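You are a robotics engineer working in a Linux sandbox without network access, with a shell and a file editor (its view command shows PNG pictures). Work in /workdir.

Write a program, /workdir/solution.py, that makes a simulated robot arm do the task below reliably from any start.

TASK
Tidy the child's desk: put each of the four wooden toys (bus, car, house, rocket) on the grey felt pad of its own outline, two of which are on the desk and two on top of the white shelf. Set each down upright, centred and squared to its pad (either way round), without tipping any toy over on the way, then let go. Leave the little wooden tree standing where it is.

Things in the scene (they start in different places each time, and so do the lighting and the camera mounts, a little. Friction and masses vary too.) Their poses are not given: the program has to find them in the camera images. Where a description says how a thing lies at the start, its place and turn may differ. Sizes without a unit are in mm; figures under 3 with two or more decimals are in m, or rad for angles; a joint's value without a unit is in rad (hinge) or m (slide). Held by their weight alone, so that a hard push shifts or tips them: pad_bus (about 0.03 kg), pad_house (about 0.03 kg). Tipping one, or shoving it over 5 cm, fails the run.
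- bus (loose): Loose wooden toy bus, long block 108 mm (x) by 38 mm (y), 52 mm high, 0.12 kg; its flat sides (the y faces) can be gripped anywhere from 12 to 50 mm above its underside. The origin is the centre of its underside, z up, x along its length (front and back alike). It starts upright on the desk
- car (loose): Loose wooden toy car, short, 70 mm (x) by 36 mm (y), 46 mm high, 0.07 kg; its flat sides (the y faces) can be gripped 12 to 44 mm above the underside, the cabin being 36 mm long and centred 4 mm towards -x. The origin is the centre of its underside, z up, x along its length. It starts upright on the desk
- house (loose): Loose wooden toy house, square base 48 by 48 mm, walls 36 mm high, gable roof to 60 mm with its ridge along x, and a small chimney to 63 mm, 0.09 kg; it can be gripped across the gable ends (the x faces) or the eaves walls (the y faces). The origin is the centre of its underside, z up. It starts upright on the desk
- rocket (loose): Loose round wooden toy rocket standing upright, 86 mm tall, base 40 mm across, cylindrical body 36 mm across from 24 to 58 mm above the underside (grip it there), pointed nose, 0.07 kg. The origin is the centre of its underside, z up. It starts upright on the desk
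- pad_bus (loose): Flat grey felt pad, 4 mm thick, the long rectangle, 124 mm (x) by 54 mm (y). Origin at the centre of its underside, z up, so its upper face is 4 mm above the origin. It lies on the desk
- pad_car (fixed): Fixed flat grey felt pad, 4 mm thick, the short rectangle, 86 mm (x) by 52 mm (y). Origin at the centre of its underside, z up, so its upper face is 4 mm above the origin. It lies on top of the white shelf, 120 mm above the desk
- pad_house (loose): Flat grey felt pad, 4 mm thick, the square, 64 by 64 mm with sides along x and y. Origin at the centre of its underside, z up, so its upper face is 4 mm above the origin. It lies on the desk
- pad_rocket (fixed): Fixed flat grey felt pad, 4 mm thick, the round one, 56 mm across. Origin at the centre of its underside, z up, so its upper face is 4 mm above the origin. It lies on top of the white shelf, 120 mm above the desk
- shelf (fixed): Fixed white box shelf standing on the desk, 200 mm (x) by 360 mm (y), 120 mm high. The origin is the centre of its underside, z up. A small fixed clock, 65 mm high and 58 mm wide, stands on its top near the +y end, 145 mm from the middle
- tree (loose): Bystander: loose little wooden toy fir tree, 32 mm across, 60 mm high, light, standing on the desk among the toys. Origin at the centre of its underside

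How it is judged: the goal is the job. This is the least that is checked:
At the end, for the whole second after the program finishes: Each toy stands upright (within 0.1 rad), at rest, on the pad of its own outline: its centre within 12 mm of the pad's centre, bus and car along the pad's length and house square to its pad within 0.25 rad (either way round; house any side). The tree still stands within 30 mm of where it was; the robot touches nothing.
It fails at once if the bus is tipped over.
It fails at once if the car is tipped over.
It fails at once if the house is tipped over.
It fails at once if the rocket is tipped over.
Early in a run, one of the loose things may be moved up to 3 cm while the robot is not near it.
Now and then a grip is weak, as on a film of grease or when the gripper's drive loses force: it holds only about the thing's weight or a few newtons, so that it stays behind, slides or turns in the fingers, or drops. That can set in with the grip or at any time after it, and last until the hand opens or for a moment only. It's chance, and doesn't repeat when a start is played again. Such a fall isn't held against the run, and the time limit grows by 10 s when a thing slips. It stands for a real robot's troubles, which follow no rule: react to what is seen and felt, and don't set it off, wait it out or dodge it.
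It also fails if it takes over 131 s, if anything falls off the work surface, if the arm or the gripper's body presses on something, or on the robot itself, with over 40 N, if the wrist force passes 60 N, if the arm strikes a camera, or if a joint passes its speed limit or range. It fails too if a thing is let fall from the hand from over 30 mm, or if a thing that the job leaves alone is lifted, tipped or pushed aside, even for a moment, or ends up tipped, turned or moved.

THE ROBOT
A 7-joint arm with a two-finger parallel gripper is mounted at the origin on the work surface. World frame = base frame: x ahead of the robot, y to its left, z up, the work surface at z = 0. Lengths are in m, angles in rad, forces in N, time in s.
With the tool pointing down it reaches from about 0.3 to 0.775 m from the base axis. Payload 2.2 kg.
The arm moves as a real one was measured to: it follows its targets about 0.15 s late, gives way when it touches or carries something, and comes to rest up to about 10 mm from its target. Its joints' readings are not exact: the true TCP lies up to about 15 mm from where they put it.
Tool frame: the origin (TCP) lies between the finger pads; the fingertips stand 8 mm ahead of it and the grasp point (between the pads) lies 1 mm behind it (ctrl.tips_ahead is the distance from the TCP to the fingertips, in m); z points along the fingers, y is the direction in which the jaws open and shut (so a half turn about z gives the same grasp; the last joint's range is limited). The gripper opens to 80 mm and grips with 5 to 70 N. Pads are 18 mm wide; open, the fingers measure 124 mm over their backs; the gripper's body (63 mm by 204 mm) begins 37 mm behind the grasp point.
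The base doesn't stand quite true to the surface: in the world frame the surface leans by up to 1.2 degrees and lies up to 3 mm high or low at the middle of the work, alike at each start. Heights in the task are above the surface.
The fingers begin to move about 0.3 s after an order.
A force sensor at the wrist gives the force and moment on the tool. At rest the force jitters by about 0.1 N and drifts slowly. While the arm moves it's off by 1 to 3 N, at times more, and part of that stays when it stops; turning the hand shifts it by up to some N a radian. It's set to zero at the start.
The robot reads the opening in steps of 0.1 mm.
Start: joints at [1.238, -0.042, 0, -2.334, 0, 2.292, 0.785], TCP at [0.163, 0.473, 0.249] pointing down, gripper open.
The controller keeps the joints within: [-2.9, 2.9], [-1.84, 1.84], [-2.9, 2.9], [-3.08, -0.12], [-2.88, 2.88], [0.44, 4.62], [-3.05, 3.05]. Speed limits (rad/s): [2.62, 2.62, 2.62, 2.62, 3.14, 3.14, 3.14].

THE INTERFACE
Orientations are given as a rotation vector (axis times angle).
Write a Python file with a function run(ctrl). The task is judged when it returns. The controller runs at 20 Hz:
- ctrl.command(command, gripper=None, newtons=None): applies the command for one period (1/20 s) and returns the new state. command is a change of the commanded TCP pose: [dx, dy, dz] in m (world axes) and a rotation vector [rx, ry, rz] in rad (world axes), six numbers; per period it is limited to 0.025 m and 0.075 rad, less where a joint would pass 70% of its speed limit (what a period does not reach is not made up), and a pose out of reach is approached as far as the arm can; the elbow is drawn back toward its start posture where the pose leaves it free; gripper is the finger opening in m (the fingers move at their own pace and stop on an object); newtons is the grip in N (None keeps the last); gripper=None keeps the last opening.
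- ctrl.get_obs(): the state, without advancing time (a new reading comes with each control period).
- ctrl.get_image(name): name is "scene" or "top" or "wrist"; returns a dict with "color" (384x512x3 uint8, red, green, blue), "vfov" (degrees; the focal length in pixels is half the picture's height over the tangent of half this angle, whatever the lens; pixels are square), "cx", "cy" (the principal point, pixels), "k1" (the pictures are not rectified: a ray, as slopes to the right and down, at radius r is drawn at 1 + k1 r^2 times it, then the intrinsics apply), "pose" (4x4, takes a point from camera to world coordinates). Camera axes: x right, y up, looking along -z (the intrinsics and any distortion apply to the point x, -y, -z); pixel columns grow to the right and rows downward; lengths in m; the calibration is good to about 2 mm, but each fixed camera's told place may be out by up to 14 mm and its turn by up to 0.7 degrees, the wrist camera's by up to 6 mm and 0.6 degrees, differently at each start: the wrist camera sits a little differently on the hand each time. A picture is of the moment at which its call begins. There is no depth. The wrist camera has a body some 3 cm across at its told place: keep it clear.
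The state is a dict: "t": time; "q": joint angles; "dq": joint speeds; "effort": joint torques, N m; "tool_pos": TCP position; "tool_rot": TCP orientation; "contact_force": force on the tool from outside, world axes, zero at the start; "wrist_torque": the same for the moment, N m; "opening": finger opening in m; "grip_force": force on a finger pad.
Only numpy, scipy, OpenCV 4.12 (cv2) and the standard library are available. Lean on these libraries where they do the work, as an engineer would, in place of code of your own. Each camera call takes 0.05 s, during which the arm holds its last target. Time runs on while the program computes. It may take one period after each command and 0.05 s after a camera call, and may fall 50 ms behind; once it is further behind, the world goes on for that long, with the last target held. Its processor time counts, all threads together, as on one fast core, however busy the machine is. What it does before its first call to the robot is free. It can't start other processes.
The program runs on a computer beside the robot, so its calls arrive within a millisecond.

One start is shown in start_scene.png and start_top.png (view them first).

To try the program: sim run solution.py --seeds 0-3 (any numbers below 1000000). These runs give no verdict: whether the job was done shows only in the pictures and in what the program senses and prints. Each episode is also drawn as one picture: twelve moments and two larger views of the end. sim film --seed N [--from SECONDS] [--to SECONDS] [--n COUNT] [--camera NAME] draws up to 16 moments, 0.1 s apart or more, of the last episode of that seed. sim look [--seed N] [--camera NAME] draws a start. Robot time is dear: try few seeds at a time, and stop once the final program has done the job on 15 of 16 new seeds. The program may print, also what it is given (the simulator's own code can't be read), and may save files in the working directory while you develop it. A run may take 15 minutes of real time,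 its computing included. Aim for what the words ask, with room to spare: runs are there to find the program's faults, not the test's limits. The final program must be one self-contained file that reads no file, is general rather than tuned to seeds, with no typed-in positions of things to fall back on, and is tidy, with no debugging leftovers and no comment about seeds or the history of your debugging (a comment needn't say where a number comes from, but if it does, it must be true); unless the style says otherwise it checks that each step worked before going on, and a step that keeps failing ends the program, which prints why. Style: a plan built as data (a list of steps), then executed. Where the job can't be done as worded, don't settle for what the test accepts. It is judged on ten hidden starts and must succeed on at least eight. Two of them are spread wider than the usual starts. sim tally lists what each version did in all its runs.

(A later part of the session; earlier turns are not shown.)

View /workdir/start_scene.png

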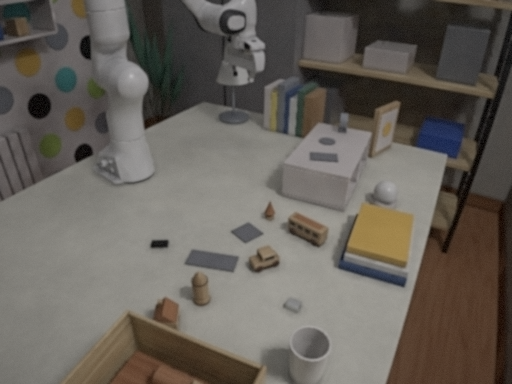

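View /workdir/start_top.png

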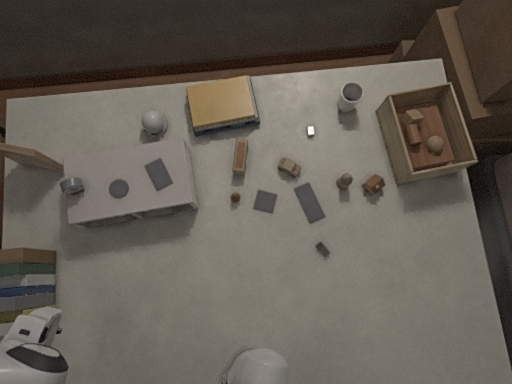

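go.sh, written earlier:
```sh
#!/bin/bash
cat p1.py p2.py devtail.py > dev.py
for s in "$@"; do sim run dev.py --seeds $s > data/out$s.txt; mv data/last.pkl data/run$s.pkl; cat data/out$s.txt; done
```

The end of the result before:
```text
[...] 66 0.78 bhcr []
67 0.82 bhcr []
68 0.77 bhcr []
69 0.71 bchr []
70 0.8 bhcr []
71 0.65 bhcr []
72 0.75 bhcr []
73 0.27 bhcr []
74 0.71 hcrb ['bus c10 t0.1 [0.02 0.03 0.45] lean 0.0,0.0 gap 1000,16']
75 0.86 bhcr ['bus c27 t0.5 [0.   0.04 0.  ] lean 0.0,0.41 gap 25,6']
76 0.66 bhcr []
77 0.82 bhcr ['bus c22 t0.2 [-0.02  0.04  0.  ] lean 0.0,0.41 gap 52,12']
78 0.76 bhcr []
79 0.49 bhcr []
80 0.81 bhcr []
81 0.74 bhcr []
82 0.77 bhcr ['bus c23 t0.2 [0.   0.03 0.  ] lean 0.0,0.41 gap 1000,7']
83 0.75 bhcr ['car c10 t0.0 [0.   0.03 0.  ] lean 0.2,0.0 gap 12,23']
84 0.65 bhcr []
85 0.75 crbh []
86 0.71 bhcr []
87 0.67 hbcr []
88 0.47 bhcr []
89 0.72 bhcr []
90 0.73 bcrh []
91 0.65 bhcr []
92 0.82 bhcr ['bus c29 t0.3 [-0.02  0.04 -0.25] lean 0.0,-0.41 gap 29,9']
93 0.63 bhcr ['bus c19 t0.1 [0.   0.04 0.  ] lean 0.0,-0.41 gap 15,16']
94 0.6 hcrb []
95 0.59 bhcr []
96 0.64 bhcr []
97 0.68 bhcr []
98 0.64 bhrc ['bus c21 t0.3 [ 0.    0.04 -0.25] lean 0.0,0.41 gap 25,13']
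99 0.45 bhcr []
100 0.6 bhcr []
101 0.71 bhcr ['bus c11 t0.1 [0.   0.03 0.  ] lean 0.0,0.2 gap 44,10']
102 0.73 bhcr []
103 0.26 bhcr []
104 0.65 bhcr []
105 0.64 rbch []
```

```bash
cd /workdir; ./go.sh 20
```

```text
seed 20: ran (26.79 s, 3.04 s of it while the program computed)
  peaks (forces smoothed over 0.04 s; joint_speed as a share of its limit): {'wrist_N': 3.09, 'joint_speed': 0.38}
  printed:
    3.6   shelf 0.9826086956521739 0.9482758620689655 [-4.4  0.6 -1.9  3.7 -0.2  4.2]
    8.2   found {'pad_car': (0.96, array([457., 363., 131.])), 'pad_rocket': (0.91, array([441., 226., 133.])), 'bus': (0.94, array([ 399., -314.,    2.])), 'house': (0.95, array([631., -92.,   1.])), 'car': (0.78, array([ 565., -268.,    1.])), 'rocket': (0.92, array([ 628., -189.,    2.])), 'tree': (0.96, array([456.,  17.,  -0.])), 'pad_bus': (0.97, array([510., -67.,   1.])), 'pad_house': (0.91, array([ 409., -187.,    1.]))}
    9.3 sight bus
    9.3   plan bus 0.8 spin 0 [ 0.  0. 31.  0.  0. -0.] [(np.float64(0.4), 0.0, 0.062, 0.015), (np.float64(0.4), 0.0, 0.062, 0.013)]
    11.0   update bus 0.96 [ 8.   5.5  5.8 -1.7  1.9 19.7]
    11.0   plan bus 0.4 spin 0 [ 0.  0. 31.  0.  0. -0.] [(np.float64(0.0), 0.0, 0.062, 0.023), (np.float64(0.4), 0.0, 0.062, 0.013)]
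    11.0 grasp bus
    12.5   refine 0.89 [ 0.1  0.  -0.8 -7.1  8.6  1. ]
    14.6   at grasp [-1.5  1.2  1.9  4.5  4.5 -0. ]
    15.4   gripped 0.93 [ 0.7  1.6  1.7  3.2 39.   2.7] 0.037801 34.99911546707153 [0.  0.4 1.4]
    15.4 lift bus
    16.3   hold 0.93 [-0.1  0.1  0.  -0.4 -4.  -1.7] 0.037801 35.000377893447876
    16.3 carry bus
    16.3   placing 0.0 0.0 0.062 0.011489585094307309
    16.6   hold 0.93 [-0.1  0.   0.1 -0.4 -1.7 -0.6] 0.037801 34.99956250190735
    17.0   hold 0.93 [-0.2  0.   0.  -0.7 -3.1 -0.6] 0.037801 34.999802112579346
    17.3   hold 0.93 [-0.2 -0.  -0.1 -0.9 -3.8  0.1] 0.037801 35.00028848648071
    17.7   hold 0.98 [-0.2 -0.2 -0.1 -0.8 -5.7  4.2] 0.037801 35.00019550323486
    18.0   hold 0.89 [-0.3 -0.1  0.2 -2.3 -0.2  3. ] 0.037801 35.000131130218506
    18.5   hold 0.89 [-0.2 -0.1  0.2 -3.8  0.3  5.6] 0.037801 34.99997019767761
    18.5   neighbour tree 0.98 [-1.6  5.1  4.2 -7.6 -5.3 -0. ]
    18.5   update pad_bus 0.98 [-0.7  5.5  4.9 -0.5 -0.5 15.3]
    18.5   placing 0.0 0.0 0.062 0.012121479543065049
    18.5 set_down bus
    20.9   hold 0.96 [ 0.   0.   0.7  0.9 14.7 -1.4] 0.037801 34.9999862909317
    22.4   touched True [-2.1  0.2  1.6 -0.5 -5.1 -2.5] [-0.3 -0.2  2.9]
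    22.4 release bus
    24.6 check bus
    25.5   update bus 0.91 [ 3.3 -0.4 12.1 -0.5  0.5 -0.7]
    25.5   update pad_bus 0.63 [-14.   -5.8   0.   -0.    0.   -6.6]
    25 s: the bus is 16.2 mm and 0.01 rad off its pad
    Traceback (most recent call last):
      File "/workdir/dev.py", line 1083, in run
        try: _run(spy)
             ~~~~^^^^^
      File "/workdir/dev.py", line 1065, in run
        getattr(job, step)(toy)
        ~~~~~~~~~~~~~~~~~~^^^^^
      File "/workdir/dev.py", line 1032, in check
        raise StepFailed(f"the {toy} is not squarely on its pad")
    program.StepFailed: the bus is not squarely on its pad
    
    END 25.4917
seed 20 drawn, picture: /workdir/pics/film_9_20.png
1 run
```

```bash
cd /workdir; cat > show.py <<'E'
import pickle,sys,cv2,numpy as np
rec,log=pickle.load(open(f'data/run{sys.argv[1]}.pkl','rb'));ims=[]
W=[r for r in rec if r['name']=='wrist']
for t in sys.argv[2:]:
    r=min(W,key=lambda r:abs(r['obs']['t']-float(t)));im=cv2.convertScaleAbs(r['color'][:,:,::-1],alpha=1.4);cv2.putText(im,'%.2f'%r['obs']['t'],(5,20),0,.7,(0,0,255),2);ims.append(im)
while len(ims)%3:ims.append(ims[0]*0)
cv2.imwrite('v.png',np.vstack([np.hstack(ims[i:i+3]) for i in range(0,len(ims),3)]))
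E
cat > tr.py <<'E'
import pickle,sys,numpy as np
np.set_printoptions(precision=1,suppress=True,linewidth=160)
rec,log=pickle.load(open(f'data/run{sys.argv[1]}.pkl','rb'))
for c,a,o in log:
    if float(sys.argv[2])<=o['t']<=float(sys.argv[3]): print('%.2f'%o['t'],c*1000,np.array(o['tool_pos'])*1000,np.array(o['contact_force']),'%.1f %.1f'%(o['opening']*1000,o['grip_force']))
E
python3 show.py 20 11 12.5 15.4 18.5 20.9 25.5; python3 tr.py 20 19.8 23.2; python3 tr.py 20 13.3 14.7; wc -l dev.py
```

View /workdir/v.png

```text
19.84 [-0.3  0.1  0.2 -0.3 -0.8 -0.3] [513.1 -62.3  46.5] [ 0.7  0.  -0.8] 37.8 35.0
19.89 [-0.4  0.1  0.3 -0.3 -0.7 -0.4] [513.3 -62.2  46.3] [ 0.6 -0.  -0.9] 37.8 35.0
19.94 [-0.4  0.1  0.3 -0.2 -0.5 -0.5] [513.5 -62.1  46.3] [ 0.9  0.1 -0.8] 37.8 35.0
19.99 [-0.5  0.1  0.3 -0.1 -0.4 -0.6] [513.7 -62.1  46.3] [ 0.9  0.  -1. ] 37.8 35.0
20.04 [-0.5  0.1  0.3 -0.  -0.3 -0.6] [513.8 -62.1  46.4] [ 0.8  0.1 -1. ] 37.8 35.0
20.09 [-0.5  0.1  0.3  0.1 -0.2 -0.7] [513.8 -62.1  46.3] [ 0.7 -0.2 -1. ] 37.8 35.0
20.14 [-0.5  0.1  0.3  0.1 -0.2 -0.7] [513.6 -62.2  46.2] [ 0.5 -0.  -1.3] 37.8 35.0
20.19 [-0.5  0.1  0.3  0.2 -0.2 -0.7] [513.3 -62.2  46. ] [ 0.8 -0.2 -1.3] 37.8 35.0
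20.24 [-0.5  0.1  0.4  0.2 -0.1 -0.7] [513.  -62.3  45.8] [ 0.7  0.4 -1. ] 37.8 35.0
20.29 [-0.4  0.1  0.4  0.3 -0.1 -0.7] [512.7 -62.3  45.6] [ 0.5  0.1 -1. ] 37.8 35.0
20.34 [-0.4  0.1  0.4  0.3 -0.1 -0.7] [512.5 -62.3  45.4] [ 0.6  0.1 -0.7] 37.8 35.0
20.39 [-0.3  0.1  0.4  0.3 -0.1 -0.8] [512.2 -62.3  45.2] [ 0.5  0.  -1.2] 37.8 35.0
20.44 [-0.3  0.1  0.5  0.4 -0.1 -0.8] [512.1 -62.3  45.1] [ 0.3 -0.1 -0.8] 37.8 35.0
20.49 [-0.3  0.1  0.5  0.4 -0.1 -0.8] [512.  -62.3  45. ] [ 0.7  0.1 -1. ] 37.8 35.0
20.54 [-0.3  0.1  0.5  0.4 -0.1 -0.8] [511.9 -62.3  45. ] [ 0.6 -0.  -1. ] 37.8 35.0
20.59 [-0.3  0.1  0.5  0.4 -0.1 -0.8] [511.9 -62.3  45. ] [ 0.6  0.  -1.1] 37.8 35.0
20.64 [-0.3  0.1  0.5  0.5 -0.1 -0.8] [511.9 -62.3  45. ] [ 0.6 -0.2 -1. ] 37.8 35.0
20.69 [-0.3  0.1  0.5  0.5 -0.1 -0.8] [511.9 -62.3  45. ] [ 0.5 -0.5 -1. ] 37.8 35.0
20.74 [-0.2  0.1  0.5  0.5 -0.1 -0.8] [511.8 -62.3  45.2] [ 0.8 -0.2 -1.1] 37.8 35.0
20.79 [-0.2  0.1  0.5  0.5 -0.  -0.8] [511.8 -62.3  45.5] [ 1.1  0.1 -1.2] 37.8 35.0
20.84 [-0.2  0.1  0.4  0.5  0.  -0.8] [511.7 -62.4  45.9] [ 0.3 -0.1 -1. ] 37.8 35.0
20.94 [-0.2  0.1 -0.6  0.4  0.  -0.6] [511.4 -62.3  47. ] [ 0.5 -0.4 -0.8] 37.8 35.0
20.99 [-0.1  0.1 -0.6  0.4  0.2 -0.6] [511.2 -62.3  47.5] [ 0.8 -0.3 -1. ] 37.8 35.0
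21.04 [-0.1  0.1 -0.6  0.4  0.2 -0.6] [510.9 -62.3  47.7] [ 0.8 -0.3 -0.7] 37.8 35.0
21.09 [-0.1  0.1 -0.6  0.4  0.2 -0.6] [510.5 -62.2  47.7] [ 0.8 -0.2 -0.7] 37.8 35.0
21.14 [-0.   0.1 -0.6  0.4  0.1 -0.6] [510.1 -62.2  47.4] [ 1.   0.1 -0.7] 37.8 35.0
21.19 [ 0.   0.1 -0.6  0.4  0.1 -0.6] [509.6 -62.1  47.1] [ 0.5 -0.1 -1. ] 37.8 35.0
21.24 [ 0.1  0.  -0.6  0.4 -0.  -0.6] [509.1 -62.1  46.9] [ 0.4  0.1 -1.4] 37.8 35.0
21.29 [ 0.1  0.  -0.6  0.4 -0.1 -0.6] [508.8 -62.1  46.7] [ 0.7 -0.1 -1.1] 37.8 35.0
21.34 [ 0.1  0.  -0.6  0.4 -0.1 -0.6] [508.6 -62.1  46.5] [ 0.5  0.1 -0.9] 37.8 35.0
21.39 [ 0.2  0.  -0.6  0.4 -0.1 -0.6] [508.4 -62.   46.4] [ 0.6 -0.2 -1.2] 37.8 35.0
21.44 [ 0.2  0.  -0.6  0.4 -0.1 -0.6] [508.3 -62.   46.3] [ 0.6  0.3 -1.3] 37.8 35.0
21.49 [ 0.2  0.  -0.6  0.4 -0.1 -0.6] [508.2 -62.   46.2] [ 0.6  0.3 -1.1] 37.8 35.0
21.54 [ 0.2  0.  -0.6  0.4 -0.1 -0.6] [508.  -62.   46.1] [ 0.4  0.2 -1.3] 37.8 35.0
21.59 [ 0.2  0.  -0.6  0.4 -0.1 -0.6] [507.9 -62.   46. ] [ 0.6 -0.  -1.2] 37.8 35.0
21.64 [ 0.2  0.  -0.6  0.4 -0.1 -0.6] [507.9 -62.   45.9] [ 0.5 -0.  -1.4] 37.8 35.0
21.69 [ 0.2  0.  -0.6  0.4 -0.  -0.6] [507.8 -61.9  45.9] [ 0.5 -0.2 -1.3] 37.8 35.0
21.74 [ 0.2  0.  -0.6  0.4 -0.  -0.6] [507.7 -61.9  45.8] [ 0.7 -0.1 -1.2] 37.8 35.0
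21.79 [ 0.2  0.  -0.6  0.4 -0.  -0.5] [507.7 -61.8  45.8] [ 0.6 -0.2 -1. ] 37.8 35.0
21.84 [ 0.2  0.  -0.6  0.4  0.  -0.5] [507.7 -61.8  45.7] [ 0.6 -0.1 -0.7] 37.8 35.0
21.89 [ 0.2  0.  -0.6  0.3  0.  -0.4] [507.6 -61.7  45.4] [ 0.3 -0.2 -0.7] 37.8 35.0
21.94 [ 0.2  0.  -0.6  0.3  0.  -0.3] [507.6 -61.6  45. ] [ 0.4 -0.2 -1.1] 37.8 35.0
21.99 [ 0.2 -0.  -0.6  0.2  0.1 -0.2] [507.5 -61.5  44.5] [ 0.6 -0.5 -0.7] 37.8 35.0
22.04 [ 0.3 -0.  -0.6  0.2  0.1 -0.2] [507.4 -61.5  43.9] [ 0.6  0.  -1. ] 37.8 35.0
22.09 [ 0.3 -0.  -0.6  0.2  0.1 -0.1] [507.4 -61.4  43.2] [ 1.  -0.2 -0.8] 37.8 35.0
22.14 [ 0.3 -0.  -0.6  0.1  0.1 -0.1] [507.3 -61.4  42.6] [0.  0.1 1.2] 37.8 35.0
22.19 [ 0.3 -0.  -0.6  0.1  0.1 -0. ] [507.6 -61.4  42.5] [0.3 0.  1.6] 37.8 35.0
22.24 [ 0.3 -0.  -0.6  0.1  0.3  0.1] [507.8 -61.4  42.5] [ 0.3 -0.1  0.4] 37.8 35.0
22.29 [ 0.2 -0.  -0.6  0.1  0.4  0.1] [507.8 -61.4  42.5] [ 0.3 -0.2  1.2] 37.8 35.0
22.34 [ 0.2 -0.  -0.6  0.1  0.4  0.2] [507.8 -61.4  42.4] [ 0.2 -0.1  2. ] 37.8 35.0
22.39 [ 0.2 -0.  -0.6  0.1  0.4  0.2] [507.9 -61.4  42.3] [-0.1 -0.1  2.4] 37.8 35.0
22.44 [0.  0.  1.5 0.  0.  0. ] [508.  -61.4  42.2] [-0.3 -0.2  2.9] 37.8 35.0
22.49 [0. 0. 0. 0. 0. 0.] [508.1 -61.5  42.2] [-0.1 -0.2  2.8] 37.8 35.0
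22.54 [0. 0. 0. 0. 0. 0.] [508.2 -61.5  42.3] [-0.1 -0.   2.3] 37.8 35.0
22.59 [0. 0. 0. 0. 0. 0.] [508.3 -61.4  42.3] [0.1 0.  2. ] 37.8 35.0
22.64 [0. 0. 0. 0. 0. 0.] [508.3 -61.4  42.3] [ 0.  -0.   1.7] 37.8 35.0
22.69 [0. 0. 0. 0. 0. 0.] [508.3 -61.4  42.3] [-0.  -0.2  1.9] 37.8 35.0
22.74 [0. 0. 0. 0. 0. 0.] [508.3 -61.4  42.3] [-0.  -0.2  1.9] 37.8 35.0
22.79 [0. 0. 0. 0. 0. 0.] [508.2 -61.4  42.1] [ 0.9 -0.3  0.2] 40.0 0.0
22.84 [0. 0. 0. 0. 0. 0.] [508.  -61.3  41.7] [0.7 0.  0.2] 44.0 0.0
22.89 [0. 0. 0. 0. 0. 0.] [507.9 -61.2  41.1] [ 0.8 -0.2 -0.2] 48.6 0.0
22.94 [0. 0. 0. 0. 0. 0.] [507.8 -61.2  40.7] [ 0.8  0.2 -0.4] 53.6 0.0
22.99 [0. 0. 0. 0. 0. 0.] [507.8 -61.2  40.4] [ 0.5  0.3 -0.1] 58.3 0.0
23.04 [0. 0. 0. 0. 0. 0.] [507.9 -61.2  40.2] [ 0.9  0.2 -0.2] 60.8 0.0
23.09 [0. 0. 0. 0. 0. 0.] [508.1 -61.3  40.2] [ 1.  -0.2 -0.4] 61.6 0.0
23.14 [0. 0. 0. 0. 0. 0.] [508.1 -61.3  40.2] [ 1.   0.1 -0.3] 61.8 0.0
23.19 [0. 0. 0. 0. 0. 0.] [508.2 -61.3  40.3] [ 0.8 -0.1 -0.2] 61.9 0.0
13.34 [ 0.3 -0.2 -2.5 -0.3  0.   0.3] [ 404.3 -306.1   48.8] [-0.1 -0.3 -0.5] 62.0 0.0
13.39 [ 0.3 -0.3 -2.  -0.1 -0.   0.2] [ 403.9 -305.8   45.6] [-0.1 -0.4 -0.3] 62.0 0.0
13.44 [ 0.4 -0.3 -1.4  0.1 -0.1  0.2] [ 403.8 -305.8   42.7] [ 0.5 -1.  -0.4] 62.0 0.0
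13.49 [ 0.4 -0.3 -0.8  0.2 -0.1  0.1] [ 403.9 -305.9   40.2] [ 0.2 -0.3  0.1] 62.0 0.0
13.54 [ 0.4 -0.3 -0.3  0.3 -0.   0. ] [ 404.4 -306.2   38.2] [ 0.4  0.4 -0.1] 62.0 0.0
13.59 [ 0.3 -0.2  0.   0.4 -0.  -0. ] [ 404.9 -306.6   36.7] [ 0.2  0.4 -0. ] 62.0 0.0
13.64 [ 0.3 -0.2  0.2  0.4  0.  -0.1] [ 405.6 -307.1   35.7] [-0.1  0.1 -0.3] 62.0 0.0
13.69 [ 0.2 -0.2  0.3  0.5  0.1 -0.1] [ 406.3 -307.7   35.3] [ 0.1  0.1 -0.3] 62.0 0.0
13.74 [ 0.1 -0.1  0.4  0.6  0.1 -0.1] [ 407.  -308.3   35.3] [ 0.4 -0.3 -0.1] 62.0 0.0
13.79 [ 0.   0.   0.3  0.6  0.3 -0.1] [ 407.6 -308.8   35.6] [ 0.7 -0.3  0.1] 62.0 0.0
13.84 [-0.1  0.1  0.3  0.7  0.4 -0.1] [ 408.1 -309.2   36. ] [ 0.6  0.3 -0.4] 62.0 0.0
13.89 [-0.1  0.1  0.3  0.8  0.6 -0.1] [ 408.4 -309.4   36.2] [ 0.6  0.1 -0.3] 62.0 0.0
13.94 [-0.2  0.2  0.2  0.8  0.7 -0.1] [ 408.6 -309.6   36.3] [ 0.3  0.1 -0.1] 62.0 0.0
13.99 [-0.2  0.2  0.2  0.8  0.7 -0.1] [ 408.7 -309.6   36.3] [ 0.5  0.  -0.1] 62.0 0.0
14.04 [-0.2  0.2  0.2  0.8  0.7 -0.1] [ 408.7 -309.6   36.3] [ 0.3  0.  -0.2] 62.0 0.0
14.09 [-0.2  0.2  0.2  0.8  0.7 -0.1] [ 408.7 -309.6   36.2] [ 0.2  0.1 -0.1] 62.0 0.0
14.14 [-0.2  0.2  0.2  0.7  0.7 -0. ] [ 408.7 -309.5   36.2] [ 0.3  0.1 -0.2] 62.0 0.0
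14.19 [-0.2  0.2  0.2  0.7  0.7 -0. ] [ 408.7 -309.5   36.2] [ 0.2 -0.1 -0.1] 62.0 0.0
14.24 [-0.2  0.2  0.2  0.7  0.7 -0. ] [ 408.7 -309.5   36.1] [ 0.1 -0.  -0.1] 62.0 0.0
14.29 [-0.2  0.2  0.2  0.7  0.7 -0. ] [ 408.7 -309.4   36.1] [ 0.2  0.3 -0.2] 62.0 0.0
14.34 [-0.2  0.2  0.2  0.7  0.7 -0. ] [ 408.7 -309.4   36.1] [ 0.5  0.2 -0.1] 62.0 0.0
14.39 [-0.2  0.2  0.2  0.7  0.7 -0. ] [ 408.7 -309.4   36.1] [ 0.4  0.1 -0.1] 62.0 0.0
14.44 [-0.2  0.2  0.2  0.7  0.7 -0. ] [ 408.7 -309.4   36. ] [0.5 0.2 0.1] 62.0 0.0
14.49 [-0.2  0.2  0.3  0.7  0.7 -0. ] [ 408.7 -309.4   36. ] [ 0.6  0.2 -0.1] 62.0 0.0
14.54 [-0.2  0.2  0.3  0.7  0.7 -0. ] [ 408.6 -309.4   36. ] [ 0.5  0.1 -0.2] 62.0 0.0
14.59 [-0.2  0.2  0.3  0.7  0.7 -0. ] [ 408.6 -309.4   36. ] [ 0.4  0.1 -0.1] 62.0 0.0
14.64 [-0.2  0.2  0.3  0.6  0.6 -0. ] [ 408.6 -309.4   35.9] [ 0.3  0.1 -0.2] 62.0 0.0
14.69 [0. 0. 0. 0. 0. 0.] [ 408.6 -309.4   35.9] [ 0.3  0.2 -0. ] 62.0 0.0
1086 dev.py
```

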